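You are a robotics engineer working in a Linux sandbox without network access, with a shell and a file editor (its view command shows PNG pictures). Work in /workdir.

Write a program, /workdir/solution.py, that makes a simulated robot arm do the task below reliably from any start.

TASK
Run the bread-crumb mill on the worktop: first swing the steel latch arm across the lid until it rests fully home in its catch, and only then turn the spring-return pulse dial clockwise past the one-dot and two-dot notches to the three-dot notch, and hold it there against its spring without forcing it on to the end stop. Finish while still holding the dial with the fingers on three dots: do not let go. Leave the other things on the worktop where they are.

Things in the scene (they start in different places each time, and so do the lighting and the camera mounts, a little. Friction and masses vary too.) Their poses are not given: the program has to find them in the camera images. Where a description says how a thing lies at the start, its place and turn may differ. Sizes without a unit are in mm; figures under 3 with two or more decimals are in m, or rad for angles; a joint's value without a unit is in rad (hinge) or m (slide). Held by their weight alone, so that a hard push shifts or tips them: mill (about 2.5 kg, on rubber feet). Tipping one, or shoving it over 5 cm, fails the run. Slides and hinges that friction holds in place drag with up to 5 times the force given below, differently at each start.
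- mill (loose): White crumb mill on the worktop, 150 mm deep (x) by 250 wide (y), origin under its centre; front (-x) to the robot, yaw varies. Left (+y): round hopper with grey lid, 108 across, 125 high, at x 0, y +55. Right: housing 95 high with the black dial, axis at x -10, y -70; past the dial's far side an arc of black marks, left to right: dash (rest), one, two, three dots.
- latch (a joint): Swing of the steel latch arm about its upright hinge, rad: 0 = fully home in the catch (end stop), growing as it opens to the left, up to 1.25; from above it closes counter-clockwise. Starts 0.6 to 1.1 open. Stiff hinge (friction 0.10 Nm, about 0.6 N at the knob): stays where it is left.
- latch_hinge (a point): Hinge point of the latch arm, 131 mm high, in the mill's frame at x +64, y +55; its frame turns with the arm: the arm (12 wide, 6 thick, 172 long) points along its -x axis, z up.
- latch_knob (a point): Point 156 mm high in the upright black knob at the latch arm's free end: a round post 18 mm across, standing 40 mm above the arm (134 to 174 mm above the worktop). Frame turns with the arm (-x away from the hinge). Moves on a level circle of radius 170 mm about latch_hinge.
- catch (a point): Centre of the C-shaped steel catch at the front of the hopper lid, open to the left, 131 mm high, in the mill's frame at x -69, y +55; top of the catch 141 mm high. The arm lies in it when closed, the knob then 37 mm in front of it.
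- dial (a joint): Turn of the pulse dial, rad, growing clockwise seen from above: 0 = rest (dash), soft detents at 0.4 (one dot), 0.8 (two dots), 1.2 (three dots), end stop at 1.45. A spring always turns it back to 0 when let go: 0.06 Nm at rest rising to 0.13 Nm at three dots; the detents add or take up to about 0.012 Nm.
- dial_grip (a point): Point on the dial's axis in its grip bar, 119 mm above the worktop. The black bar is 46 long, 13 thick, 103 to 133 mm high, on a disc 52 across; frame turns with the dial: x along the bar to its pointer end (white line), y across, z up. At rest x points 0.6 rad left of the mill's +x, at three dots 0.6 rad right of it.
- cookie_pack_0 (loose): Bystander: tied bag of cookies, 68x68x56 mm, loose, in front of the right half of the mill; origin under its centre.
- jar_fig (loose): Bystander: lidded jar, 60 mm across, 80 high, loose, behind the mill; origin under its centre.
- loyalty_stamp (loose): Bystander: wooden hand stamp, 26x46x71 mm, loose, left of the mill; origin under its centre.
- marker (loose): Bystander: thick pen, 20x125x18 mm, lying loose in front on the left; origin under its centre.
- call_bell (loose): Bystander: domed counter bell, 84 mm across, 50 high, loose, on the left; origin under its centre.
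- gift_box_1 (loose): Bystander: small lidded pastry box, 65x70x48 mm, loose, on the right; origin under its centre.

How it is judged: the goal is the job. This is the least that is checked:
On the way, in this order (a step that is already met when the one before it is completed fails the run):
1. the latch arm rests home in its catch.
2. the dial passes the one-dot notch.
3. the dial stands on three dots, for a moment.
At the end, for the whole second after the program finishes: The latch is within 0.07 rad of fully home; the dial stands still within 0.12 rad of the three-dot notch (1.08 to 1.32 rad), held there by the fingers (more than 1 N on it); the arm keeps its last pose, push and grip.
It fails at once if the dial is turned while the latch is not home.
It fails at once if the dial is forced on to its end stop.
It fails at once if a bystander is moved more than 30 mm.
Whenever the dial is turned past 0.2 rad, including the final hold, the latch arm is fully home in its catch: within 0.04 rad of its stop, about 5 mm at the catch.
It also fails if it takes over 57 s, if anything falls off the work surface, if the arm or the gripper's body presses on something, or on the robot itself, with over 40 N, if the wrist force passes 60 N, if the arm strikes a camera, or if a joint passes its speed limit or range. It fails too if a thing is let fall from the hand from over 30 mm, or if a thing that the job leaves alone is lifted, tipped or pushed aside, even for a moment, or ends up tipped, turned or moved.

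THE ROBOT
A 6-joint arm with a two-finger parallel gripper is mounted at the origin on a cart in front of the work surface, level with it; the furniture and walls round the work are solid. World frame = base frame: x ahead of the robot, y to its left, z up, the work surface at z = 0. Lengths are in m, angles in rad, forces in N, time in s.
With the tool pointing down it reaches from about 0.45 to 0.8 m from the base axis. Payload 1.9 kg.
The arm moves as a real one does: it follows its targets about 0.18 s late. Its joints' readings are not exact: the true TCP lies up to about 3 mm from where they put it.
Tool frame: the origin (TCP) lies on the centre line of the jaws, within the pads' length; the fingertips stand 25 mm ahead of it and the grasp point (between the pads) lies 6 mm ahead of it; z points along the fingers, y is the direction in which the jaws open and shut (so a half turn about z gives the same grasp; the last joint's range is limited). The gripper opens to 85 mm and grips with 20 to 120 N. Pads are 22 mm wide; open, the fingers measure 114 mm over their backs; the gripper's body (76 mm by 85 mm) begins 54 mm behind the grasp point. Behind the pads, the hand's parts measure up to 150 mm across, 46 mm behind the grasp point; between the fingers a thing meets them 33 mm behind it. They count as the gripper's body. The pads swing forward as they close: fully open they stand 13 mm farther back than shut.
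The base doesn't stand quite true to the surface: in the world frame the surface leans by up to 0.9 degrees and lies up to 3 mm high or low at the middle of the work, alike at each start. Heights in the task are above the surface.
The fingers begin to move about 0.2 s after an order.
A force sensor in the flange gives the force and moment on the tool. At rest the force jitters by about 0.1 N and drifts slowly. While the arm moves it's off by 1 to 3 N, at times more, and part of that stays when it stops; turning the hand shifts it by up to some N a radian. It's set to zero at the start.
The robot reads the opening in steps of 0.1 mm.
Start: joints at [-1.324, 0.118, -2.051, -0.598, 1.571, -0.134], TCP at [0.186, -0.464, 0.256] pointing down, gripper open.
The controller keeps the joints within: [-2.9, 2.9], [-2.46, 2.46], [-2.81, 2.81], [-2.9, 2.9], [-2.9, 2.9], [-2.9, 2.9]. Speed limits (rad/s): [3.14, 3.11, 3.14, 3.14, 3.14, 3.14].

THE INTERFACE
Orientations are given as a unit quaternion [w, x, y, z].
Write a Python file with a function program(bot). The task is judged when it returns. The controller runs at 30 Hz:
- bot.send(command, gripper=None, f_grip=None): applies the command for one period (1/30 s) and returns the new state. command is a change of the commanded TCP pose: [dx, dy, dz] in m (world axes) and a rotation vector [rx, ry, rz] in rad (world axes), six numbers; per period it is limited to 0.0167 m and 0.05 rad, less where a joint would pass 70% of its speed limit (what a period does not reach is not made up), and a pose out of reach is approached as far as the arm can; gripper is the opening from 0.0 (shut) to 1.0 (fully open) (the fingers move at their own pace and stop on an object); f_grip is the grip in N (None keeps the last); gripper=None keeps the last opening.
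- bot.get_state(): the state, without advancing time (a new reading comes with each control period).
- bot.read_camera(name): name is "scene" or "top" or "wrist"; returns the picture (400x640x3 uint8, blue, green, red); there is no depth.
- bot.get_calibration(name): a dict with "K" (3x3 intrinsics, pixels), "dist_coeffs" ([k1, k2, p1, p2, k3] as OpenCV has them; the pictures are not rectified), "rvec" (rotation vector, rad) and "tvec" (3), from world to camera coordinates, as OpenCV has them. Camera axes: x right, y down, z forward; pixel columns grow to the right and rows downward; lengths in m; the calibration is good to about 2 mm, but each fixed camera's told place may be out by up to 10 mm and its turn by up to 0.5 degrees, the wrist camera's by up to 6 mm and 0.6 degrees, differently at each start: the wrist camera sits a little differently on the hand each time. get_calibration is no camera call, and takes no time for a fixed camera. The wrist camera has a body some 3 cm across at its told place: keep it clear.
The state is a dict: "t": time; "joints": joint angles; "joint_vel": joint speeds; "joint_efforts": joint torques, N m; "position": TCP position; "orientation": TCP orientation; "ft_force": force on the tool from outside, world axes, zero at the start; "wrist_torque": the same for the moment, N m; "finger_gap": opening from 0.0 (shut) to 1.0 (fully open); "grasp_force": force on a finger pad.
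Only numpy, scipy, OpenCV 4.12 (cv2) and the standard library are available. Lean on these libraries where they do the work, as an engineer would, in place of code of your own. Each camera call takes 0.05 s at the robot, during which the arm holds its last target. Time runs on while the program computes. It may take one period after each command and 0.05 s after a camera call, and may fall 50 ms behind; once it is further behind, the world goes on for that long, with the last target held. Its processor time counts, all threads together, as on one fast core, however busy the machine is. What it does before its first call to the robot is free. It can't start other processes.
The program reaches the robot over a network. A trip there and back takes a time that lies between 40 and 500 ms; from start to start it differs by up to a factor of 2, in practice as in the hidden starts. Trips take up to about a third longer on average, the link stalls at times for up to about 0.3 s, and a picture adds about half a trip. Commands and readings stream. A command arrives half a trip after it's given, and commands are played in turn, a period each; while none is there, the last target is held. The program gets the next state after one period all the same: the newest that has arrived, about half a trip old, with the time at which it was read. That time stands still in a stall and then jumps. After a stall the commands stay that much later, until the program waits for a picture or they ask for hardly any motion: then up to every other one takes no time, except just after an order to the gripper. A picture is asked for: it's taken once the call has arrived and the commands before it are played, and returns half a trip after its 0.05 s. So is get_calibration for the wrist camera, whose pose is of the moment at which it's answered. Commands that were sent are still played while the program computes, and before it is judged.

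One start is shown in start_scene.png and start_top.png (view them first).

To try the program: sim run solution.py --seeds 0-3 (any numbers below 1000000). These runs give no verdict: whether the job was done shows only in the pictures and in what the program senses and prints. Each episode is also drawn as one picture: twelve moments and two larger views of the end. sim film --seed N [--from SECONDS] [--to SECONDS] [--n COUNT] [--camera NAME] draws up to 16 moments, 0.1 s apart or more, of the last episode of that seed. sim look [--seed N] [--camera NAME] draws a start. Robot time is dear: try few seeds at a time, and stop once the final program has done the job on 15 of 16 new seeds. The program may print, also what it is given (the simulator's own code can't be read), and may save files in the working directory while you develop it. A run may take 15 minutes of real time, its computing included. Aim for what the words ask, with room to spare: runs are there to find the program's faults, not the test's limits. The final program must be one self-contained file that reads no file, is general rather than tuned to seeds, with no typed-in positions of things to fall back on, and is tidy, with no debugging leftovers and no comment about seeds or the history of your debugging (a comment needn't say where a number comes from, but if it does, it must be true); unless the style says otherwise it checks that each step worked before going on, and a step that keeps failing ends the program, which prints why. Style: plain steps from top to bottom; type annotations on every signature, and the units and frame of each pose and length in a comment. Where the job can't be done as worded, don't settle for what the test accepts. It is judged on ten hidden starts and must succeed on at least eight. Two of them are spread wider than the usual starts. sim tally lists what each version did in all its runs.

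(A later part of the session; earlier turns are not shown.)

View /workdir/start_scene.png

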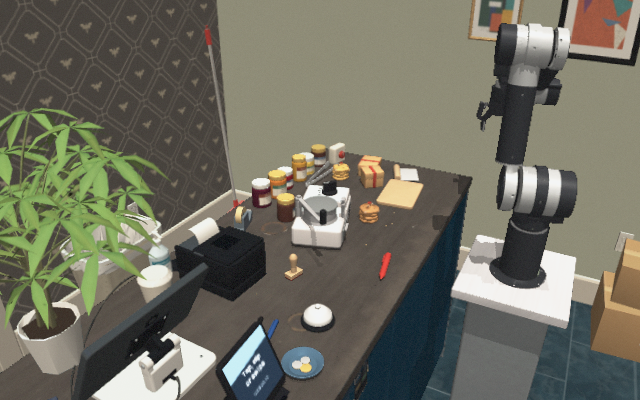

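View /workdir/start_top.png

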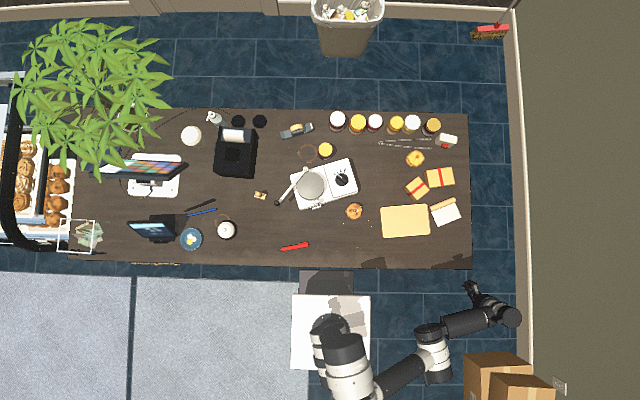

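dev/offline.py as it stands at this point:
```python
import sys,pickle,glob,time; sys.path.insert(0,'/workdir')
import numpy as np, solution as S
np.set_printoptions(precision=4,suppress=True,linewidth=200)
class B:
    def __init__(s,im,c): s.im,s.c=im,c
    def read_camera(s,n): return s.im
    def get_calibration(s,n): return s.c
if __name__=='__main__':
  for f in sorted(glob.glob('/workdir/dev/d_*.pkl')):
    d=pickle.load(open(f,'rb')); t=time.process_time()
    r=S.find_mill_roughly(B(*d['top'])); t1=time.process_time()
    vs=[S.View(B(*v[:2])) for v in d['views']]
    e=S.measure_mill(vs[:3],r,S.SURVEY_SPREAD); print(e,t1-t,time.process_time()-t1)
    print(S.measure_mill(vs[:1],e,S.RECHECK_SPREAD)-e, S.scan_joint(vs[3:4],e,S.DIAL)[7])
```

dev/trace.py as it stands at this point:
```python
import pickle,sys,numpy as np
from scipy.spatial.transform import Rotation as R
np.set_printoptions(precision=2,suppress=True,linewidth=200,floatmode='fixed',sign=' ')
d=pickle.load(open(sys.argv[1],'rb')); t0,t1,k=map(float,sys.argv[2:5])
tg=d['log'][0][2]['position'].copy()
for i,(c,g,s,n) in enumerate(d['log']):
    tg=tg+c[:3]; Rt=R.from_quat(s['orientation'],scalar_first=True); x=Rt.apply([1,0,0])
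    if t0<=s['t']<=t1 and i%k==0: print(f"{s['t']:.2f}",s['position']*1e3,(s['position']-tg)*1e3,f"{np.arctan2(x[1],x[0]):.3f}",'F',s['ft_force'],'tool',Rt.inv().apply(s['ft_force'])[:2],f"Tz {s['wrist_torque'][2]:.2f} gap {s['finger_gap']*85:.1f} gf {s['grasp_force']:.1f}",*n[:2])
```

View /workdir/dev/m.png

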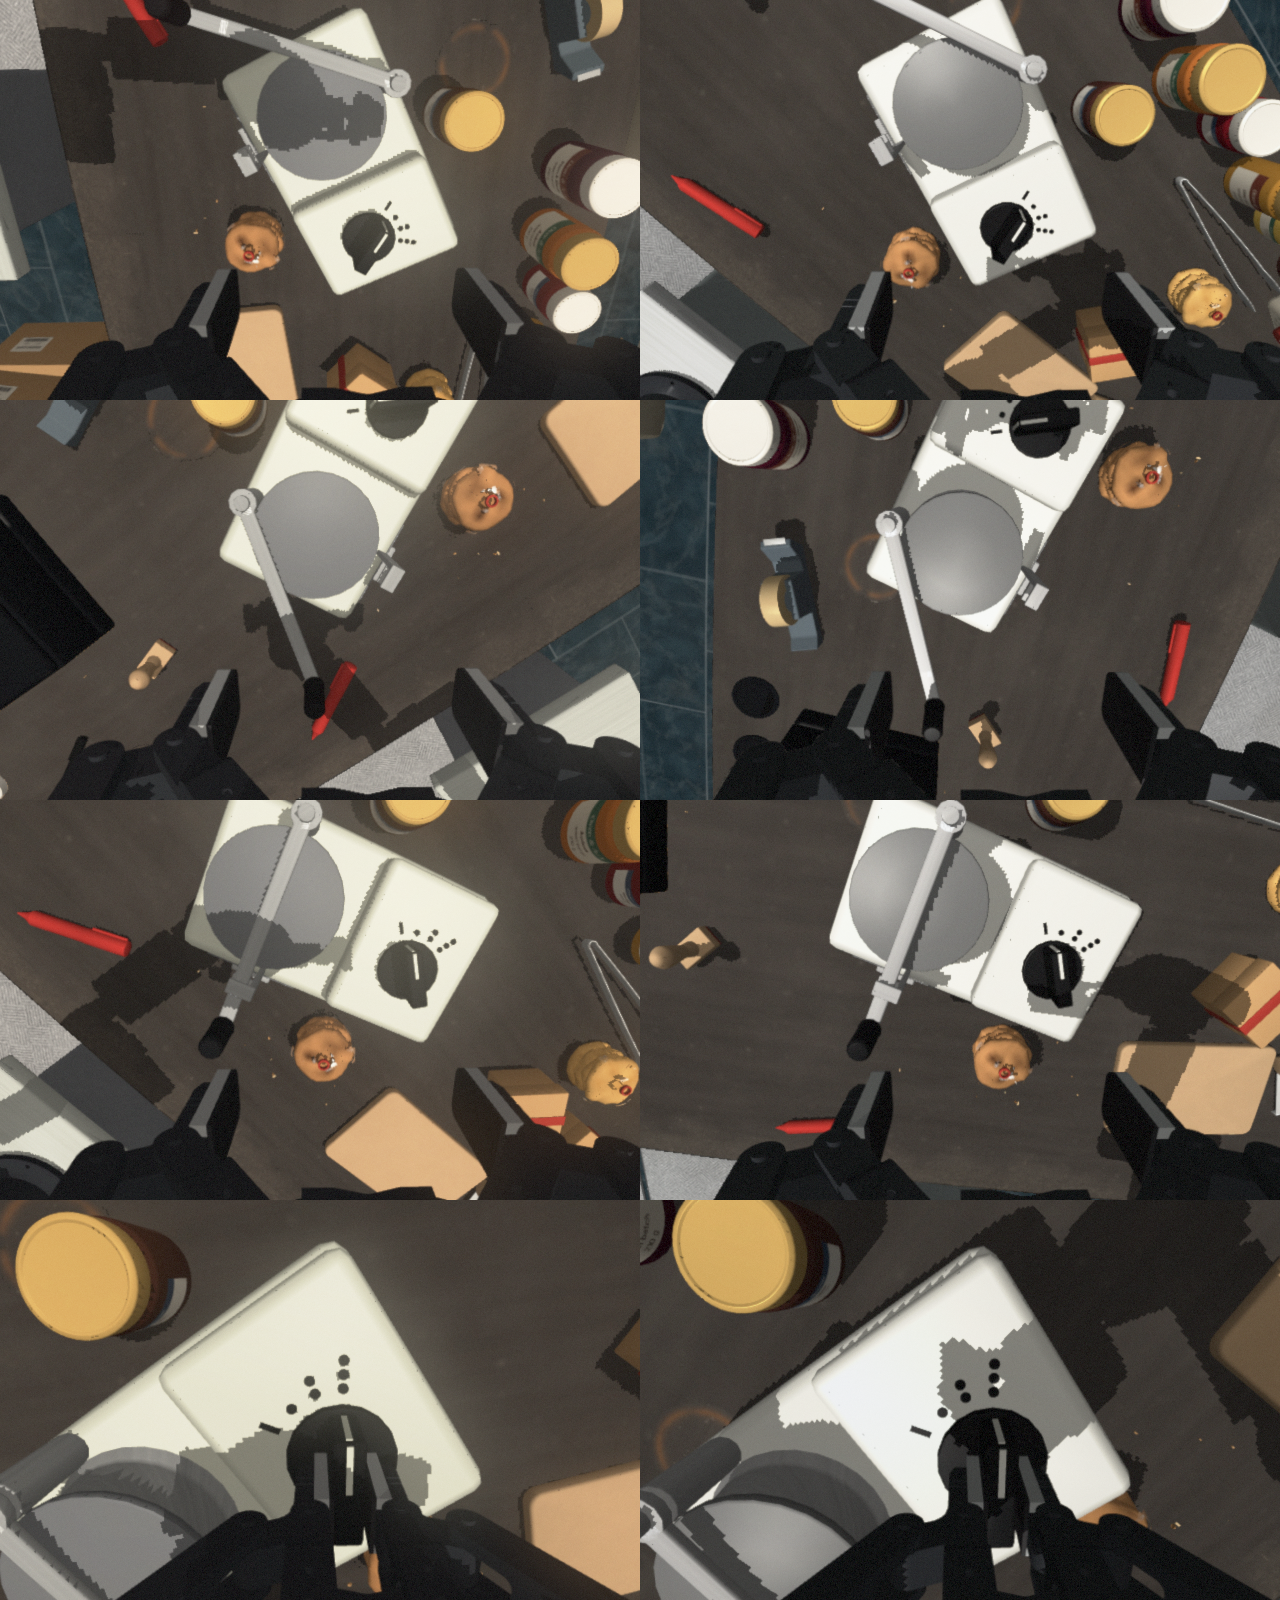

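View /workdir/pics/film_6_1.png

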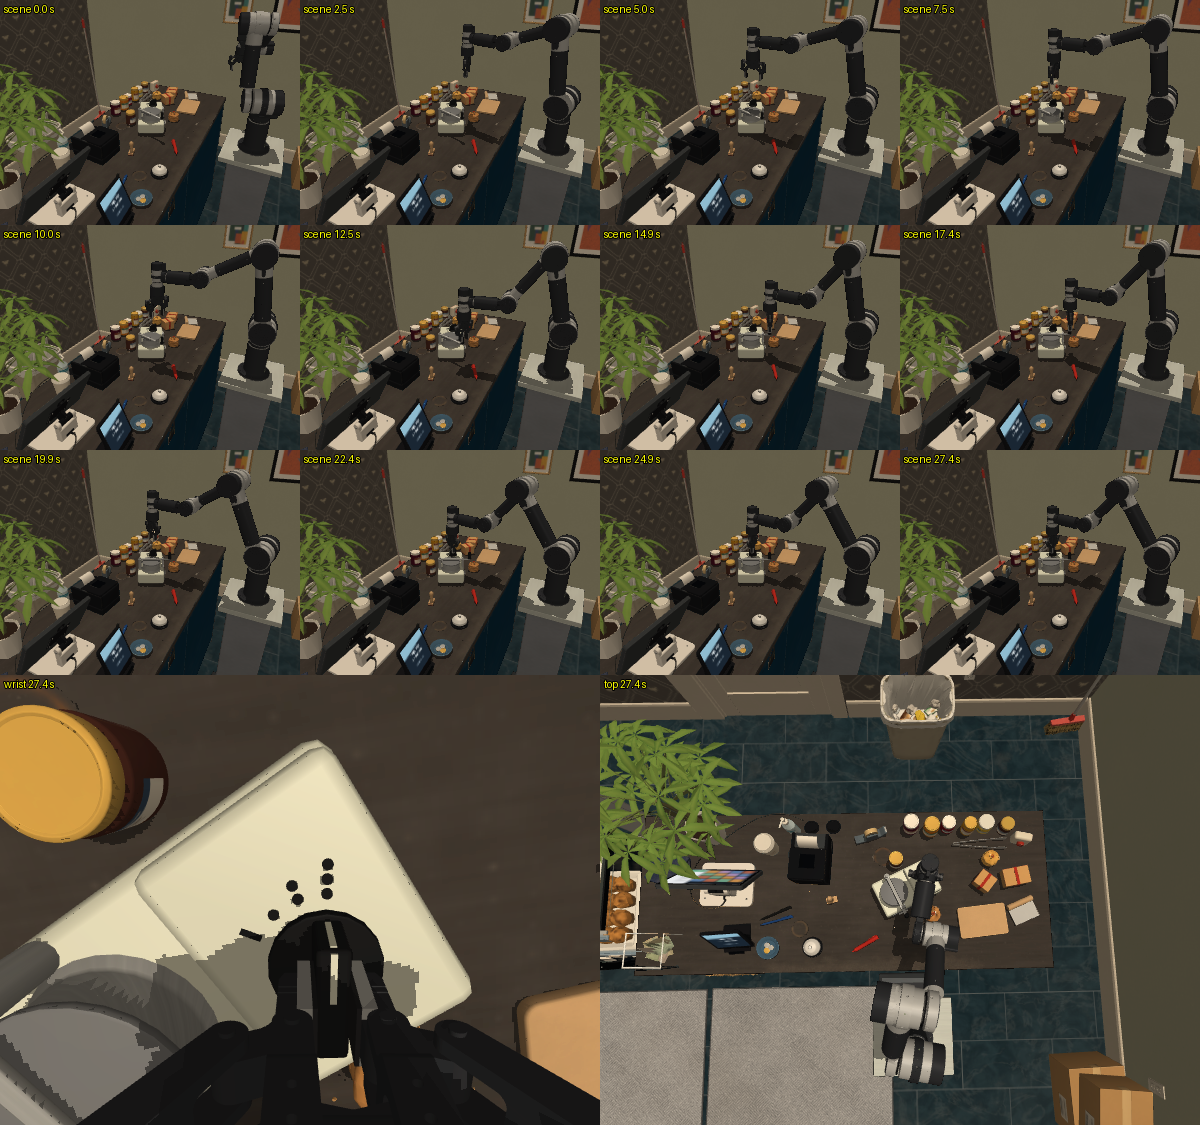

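```bash
cd /workdir; cat > dev/final.py <<'E'
from offline import *
from scipy.spatial.transform import Rotation as R
for f in sorted(glob.glob('/workdir/dev/r_*.pkl')):
    d=pickle.load(open(f,'rb')); v=S.View(B(d['pics'][-1][1],d['cals'][-1][1])); e=d['ests'][-1].copy(); e[7]=1.2
    x=R.from_quat(d['log'][-1][2]['orientation'],scalar_first=True).apply([1,0,0]); yaw=np.arctan2(x[1],x[0])
    for name,parts in (('nolid',S.PARTS[4:6]+S.PARTS[7:]),('all',S.PARTS[4:])):
      for zs in (1e-4,.003):
        sp=S.RECHECK_SPREAD.copy(); sp[2]=zs
        try:
            n=S.fit_model([v],e,sp,parts); m=S.find_edges(v,n,parts,0,2.5)
            print(name,(n-e)[:6]*1e3,round(n[5]+.6-yaw,3),round(S.scan_joint([v],n,S.DIAL)[7],2),(abs(m.errors(n))<1.5).sum(),len(S.predict_edges(v,n,parts).points))
        except S.StepFailed as x: print(x)
E
cd dev; python3 final.py; python3 trace.py r_1799214771_0.0732.pkl 15 28 6
```

```text
nolid [-0.5458 -1.6934  0.2049  0.0006 -0.0137  3.5576] 1.19 1.27 186 254
nolid [-0.6469 -1.6355  1.513   0.0093 -0.0082  4.5614] 1.191 1.27 188 251
all [-0.5458 -1.6934  0.2049  0.0006 -0.0137  3.5576] 1.19 1.27 186 254
all [-0.6469 -1.6355  1.513   0.0093 -0.0082  4.5614] 1.191 1.27 188 251
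nolid [ 0.6992  0.7029  1.1235  0.0022 -0.0162 -0.8911] 1.183 1.22 187 246
nolid [ 0.7112  0.7607  2.1754  0.009  -0.0114  0.0828] 1.184 1.2 188 248
all [ 0.6992  0.7029  1.1235  0.0022 -0.0162 -0.8911] 1.183 1.22 187 246
all [ 0.7112  0.7607  2.1754  0.009  -0.0114  0.0828] 1.184 1.2 188 248
15.17 [ 551.22   76.54  172.75] [ 0.16  1.70  0.46] -0.300 F [-2.09  4.53  1.00] tool [-3.34 -3.71] Tz 0.03 gap 40.1 gf 1.4 hold settle
15.37 [ 551.03   74.97  172.66] [-0.03  0.13  0.37] -0.294 F [-1.15  4.83  1.03] tool [-2.50 -4.29] Tz 0.03 gap 40.1 gf 1.4 settle push_latch_home
15.57 [ 551.02   74.76  172.68] [ 0.01  0.11  0.39] -0.293 F [-1.36  5.13  1.24] tool [-2.78 -4.52] Tz 0.04 gap 40.1 gf 1.4 push_latch_home close_latch
15.77 [ 550.99   74.52  172.69] [ 0.12  0.46  0.41] -0.292 F [-1.33  5.18  1.00] tool [-2.76 -4.58] Tz 0.04 gap 40.1 gf 1.4 push_latch_home close_latch
15.97 [ 550.87   73.96  172.69] [ 0.14  0.49  0.43] -0.289 F [-1.30  4.64  0.56] tool [-2.57 -4.08] Tz 0.04 gap 40.1 gf 1.4 push_latch_home close_latch
16.17 [ 550.74   73.38  172.70] [ 0.15  0.49  0.46] -0.285 F [-1.82  4.72  0.44] tool [-3.07 -4.02] Tz 0.04 gap 40.1 gf 1.4 push_latch_home close_latch
16.37 [ 550.62   72.78  172.71] [ 0.17  0.48  0.47] -0.282 F [-1.24  4.39  0.15] tool [-2.41 -3.87] Tz 0.05 gap 40.1 gf 1.4 push_latch_home close_latch
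16.57 [ 550.49   72.21  172.71] [ 0.17  0.49  0.48] -0.278 F [-1.04  4.36 -0.07] tool [-2.20 -3.91] Tz 0.05 gap 40.1 gf 1.4 push_latch_home close_latch
16.77 [ 550.36   71.62  172.71] [ 0.18  0.49  0.50] -0.275 F [-1.52  4.09 -0.50] tool [-2.57 -3.53] Tz 0.05 gap 40.1 gf 1.4 push_latch_home close_latch
16.97 [ 550.24   71.03  172.70] [ 0.18  0.49  0.51] -0.271 F [-1.09  3.70 -0.62] tool [-2.04 -3.27] Tz 0.05 gap 40.1 gf 1.4 push_latch_home close_latch
17.17 [ 550.12   70.44  172.71] [ 0.19  0.48  0.52] -0.268 F [-2.12  4.12 -0.88] tool [-3.13 -3.42] Tz 0.03 gap 40.1 gf 1.4 push_latch_home close_latch
17.37 [ 549.99   69.86  172.70] [ 0.19  0.48  0.53] -0.264 F [-1.64  4.74 -0.77] tool [-2.81 -4.15] Tz 0.03 gap 40.1 gf 1.4 push_latch_home close_latch
17.57 [ 549.87   69.27  172.69] [ 0.19  0.48  0.53] -0.261 F [-1.32  4.32 -1.22] tool [-2.39 -3.84] Tz 0.04 gap 40.1 gf 1.4 push_latch_home close_latch
17.77 [ 549.75   68.69  172.68] [ 0.19  0.49  0.54] -0.257 F [-1.42  4.48 -1.28] tool [-2.51 -3.97] Tz 0.04 gap 40.1 gf 1.5 push_latch_home close_latch
17.97 [ 549.69   68.49  172.74] [ 0.25  0.88  0.60] -0.253 F [ 0.60  7.32 -2.07] tool [-1.25 -7.24] Tz 0.01 gap 40.1 gf 3.2 push_latch_home close_latch
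18.17 [ 549.61   68.18  172.74] [-1.60 -5.80  0.46] -0.249 F [ 0.89  7.50 -1.68] tool [-0.99 -7.49] Tz 0.00 gap 40.1 gf 3.2 follow move
18.37 [ 550.34   69.57  173.61] [ -2.60 -10.94   0.90] -0.259 F [-0.42  0.41  0.54] tool [-0.51 -0.29] Tz -0.02 gap 39.9 gf 0.0 follow move
18.57 [ 553.04   76.84  175.10] [  0.10  -3.67 -10.46] -0.265 F [ 0.06  1.55 -0.58] tool [-0.35 -1.51] Tz -0.01 gap 39.9 gf 0.0 follow move
18.77 [ 552.30   79.37  182.04] [ -0.64  -1.14 -26.27] -0.264 F [ 0.89  1.68 -0.69] tool [ 0.42 -1.86] Tz -0.01 gap 39.9 gf 0.0 follow move
18.97 [ 553.23   79.87  204.53] [  0.29  -0.64 -19.30] -0.264 F [ 0.03  1.85 -1.03] tool [-0.45 -1.80] Tz -0.01 gap 39.9 gf 0.0 follow move
19.17 [ 553.48   79.95  221.16] [ -6.79  10.80 -13.20] -0.264 F [-0.39  1.34  0.29] tool [-0.72 -1.19] Tz -0.01 gap 39.9 gf 0.0 follow move
19.37 [ 559.04   72.42  232.48] [-26.38  47.99 -36.71] -0.197 F [-0.70  2.42 -1.38] tool [-1.16 -2.24] Tz -0.01 gap 49.4 gf 0.0 follow move
19.57 [ 581.67   35.60  263.47] [-16.38  38.13 -25.46] -0.015 F [ 0.70  0.26 -0.85] tool [ 0.69 -0.27] Tz -0.02 gap 77.7 gf 0.0 follow move
19.77 [ 596.14    6.54  288.79] [-1.91  9.07 -0.13] 0.108 F [ 0.48  0.67  0.99] tool [ 0.56 -0.61] Tz 0.01 gap 85.0 gf 0.0 hold settle
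19.97 [ 597.51    0.52  290.35] [-0.54  3.05  1.42] 0.135 F [-0.03  1.85 -1.26] tool [ 0.21 -1.84] Tz 0.00 gap 85.0 gf 0.0 settle look_from
20.17 [597.85  -1.63 289.56] [-0.20  0.90  0.63] 0.137 F [-0.76  0.94 -0.48] tool [-0.63 -1.04] Tz -0.01 gap 85.0 gf 0.0 settle look_from
20.77 [598.16  -3.87 288.46] [-6.40 27.11 28.72] 0.141 F [-0.59  2.45 -0.15] tool [-0.24 -2.51] Tz -0.00 gap 85.0 gf 0.0 follow move
20.98 [605.77 -27.48 267.35] [-4.97 39.66 43.82] 0.211 F [ 1.39  1.09  1.54] tool [ 1.60 -0.77] Tz -0.00 gap 67.1 gf 0.0 follow move
21.18 [610.05 -60.10 231.29] [-0.82  8.02  8.72] 0.292 F [-1.33  0.85 -0.98] tool [-1.03 -1.19] Tz -0.01 gap 37.4 gf 0.0 hold settle
21.38 [611.33 -67.60 225.08] [ 0.46  0.53  2.51] 0.314 F [-0.16  1.76 -0.25] tool [ 0.39 -1.73] Tz 0.00 gap 36.1 gf 0.0 settle turn_dial
21.57 [611.21 -67.92 224.23] [ 0.34  0.20  1.66] 0.318 F [-0.66  1.17 -0.20] tool [-0.26 -1.31] Tz -0.00 gap 36.1 gf 0.0 settle turn_dial
21.77 [611.07 -68.18 223.34] [ 0.17 -0.19  7.00] 0.319 F [-0.45  1.10  0.44] tool [-0.08 -1.18] Tz 0.01 gap 36.1 gf 0.0 follow move
21.98 [611.19 -68.29 217.74] [ 0.22 -0.65 18.31] 0.319 F [-0.19 -0.08  0.60] tool [-0.20  0.01] Tz -0.00 gap 36.1 gf 0.0 follow move
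22.18 [611.10 -68.27 201.87] [ 0.02 -1.10 25.27] 0.319 F [-0.07  1.24  1.53] tool [ 0.32 -1.20] Tz -0.00 gap 36.1 gf 0.0 follow move
22.38 [611.03 -68.25 179.93] [-0.15 -1.55 25.58] 0.319 F [ 0.89  0.04  0.96] tool [ 0.86  0.24] Tz 0.00 gap 36.1 gf 0.0 follow move
22.57 [610.85 -68.22 157.65] [-0.40 -1.83 18.70] 0.319 F [ 0.30 -0.34  0.02] tool [ 0.18  0.41] Tz 0.00 gap 36.1 gf 0.0 follow move
22.77 [610.87 -68.22 141.68] [-0.40 -1.92  7.09] 0.317 F [-0.93  0.81  0.46] tool [-0.63 -1.06] Tz -0.01 gap 36.1 gf 0.0 hold settle
22.98 [611.07 -68.15 136.03] [-0.19 -1.86  1.44] 0.316 F [-0.45  1.18  0.40] tool [-0.07 -1.26] Tz -0.00 gap 36.1 gf 0.0 settle turn_dial
23.18 [611.38 -67.42 135.68] [ 0.11 -1.12  1.09] 0.317 F [-0.60  1.24  0.55] tool [-0.18 -1.36] Tz -0.00 gap 36.1 gf 0.0 hold set_opening
23.38 [611.37 -66.70 135.33] [ 0.10 -0.40  0.74] 0.318 F [-0.74  1.52  0.74] tool [-0.23 -1.68] Tz -0.02 gap 35.5 gf 0.0 hold set_opening
23.57 [611.42 -66.23 135.27] [ 0.16  0.07  0.68] 0.319 F [-6.18  1.24  6.87] tool [-5.47 -3.12] Tz 0.05 gap 12.2 gf 34.8 hold set_opening
23.77 [611.43 -66.23 135.27] [ 0.16  0.07  0.68] 0.319 F [-6.22  1.53  6.88] tool [-5.42 -3.41] Tz 0.05 gap 12.2 gf 34.8 hold set_opening
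23.98 [611.42 -66.23 135.27] [ 0.16  0.07  0.68] 0.319 F [-6.45  1.34  6.85] tool [-5.70 -3.30] Tz 0.06 gap 12.2 gf 34.8 follow turn_dial
24.18 [611.43 -66.23 135.27] [ 0.16  0.07  0.68] 0.311 F [-5.65  1.58  6.96] tool [-4.89 -3.24] Tz 0.06 gap 12.2 gf 34.8 follow turn_dial
24.38 [611.43 -66.23 135.27] [ 0.16  0.07  0.68] 0.284 F [-5.96  0.71  6.58] tool [-5.52 -2.35] Tz 0.07 gap 12.2 gf 34.8 follow turn_dial
24.57 [611.43 -66.23 135.28] [ 0.16  0.07  0.69] 0.243 F [-5.79  0.67  6.85] tool [-5.45 -2.04] Tz 0.08 gap 12.2 gf 34.8 follow turn_dial
24.77 [611.42 -66.23 135.27] [ 0.16  0.07  0.68] 0.179 F [-6.16  1.56  6.37] tool [-5.78 -2.64] Tz 0.07 gap 12.2 gf 34.9 follow turn_dial
24.98 [611.43 -66.23 135.27] [ 0.16  0.07  0.68] 0.096 F [-6.30  1.65  6.52] tool [-6.11 -2.25] Tz 0.08 gap 12.2 gf 34.9 follow turn_dial
25.18 [611.43 -66.22 135.27] [ 0.16  0.07  0.68] -0.001 F [-5.87  1.33  5.74] tool [-5.87 -1.33] Tz 0.07 gap 12.2 gf 34.9 follow turn_dial
25.38 [611.42 -66.23 135.27] [ 0.16  0.07  0.68] -0.109 F [-7.41  0.98  6.91] tool [-7.47 -0.17] Tz 0.09 gap 12.2 gf 35.0 follow turn_dial
25.57 [611.42 -66.22 135.27] [ 0.16  0.07  0.68] -0.224 F [-6.60  0.37  7.43] tool [-6.51  1.09] Tz 0.11 gap 12.2 gf 35.1 follow turn_dial
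25.77 [611.42 -66.22 135.27] [ 0.16  0.07  0.68] -0.340 F [-6.89  0.35  7.60] tool [-6.61  1.96] Tz 0.09 gap 12.2 gf 35.1 follow turn_dial
25.98 [611.42 -66.23 135.27] [ 0.15  0.07  0.68] -0.453 F [-6.54 -0.23  6.75] tool [-5.78  3.06] Tz 0.11 gap 12.2 gf 35.1 follow turn_dial
26.18 [611.42 -66.23 135.27] [ 0.15  0.07  0.68] -0.559 F [-7.83 -0.35  6.83] tool [-6.45  4.44] Tz 0.13 gap 12.2 gf 35.2 follow turn_dial
26.38 [611.42 -66.23 135.27] [ 0.15  0.07  0.68] -0.654 F [-7.63 -0.02  7.04] tool [-6.04  4.66] Tz 0.13 gap 12.2 gf 35.2 follow turn_dial
26.57 [611.42 -66.23 135.26] [ 0.15  0.07  0.67] -0.734 F [-7.51 -0.97  6.45] tool [-4.93  5.75] Tz 0.13 gap 12.2 gf 35.2 follow turn_dial
26.77 [611.42 -66.22 135.27] [ 0.15  0.07  0.68] -0.796 F [-7.66 -0.05  7.95] tool [-5.32  5.51] Tz 0.13 gap 12.2 gf 35.2 follow turn_dial
26.98 [611.42 -66.22 135.26] [ 0.15  0.07  0.67] -0.837 F [-8.59 -0.32  7.18] tool [-5.52  6.58] Tz 0.14 gap 12.2 gf 35.2 follow turn_dial
27.18 [611.41 -66.22 135.26] [ 0.15  0.07  0.67] -0.856 F [-7.86 -0.12  7.17] tool [-5.06  6.01] Tz 0.13 gap 12.2 gf 35.2 hold settle
```

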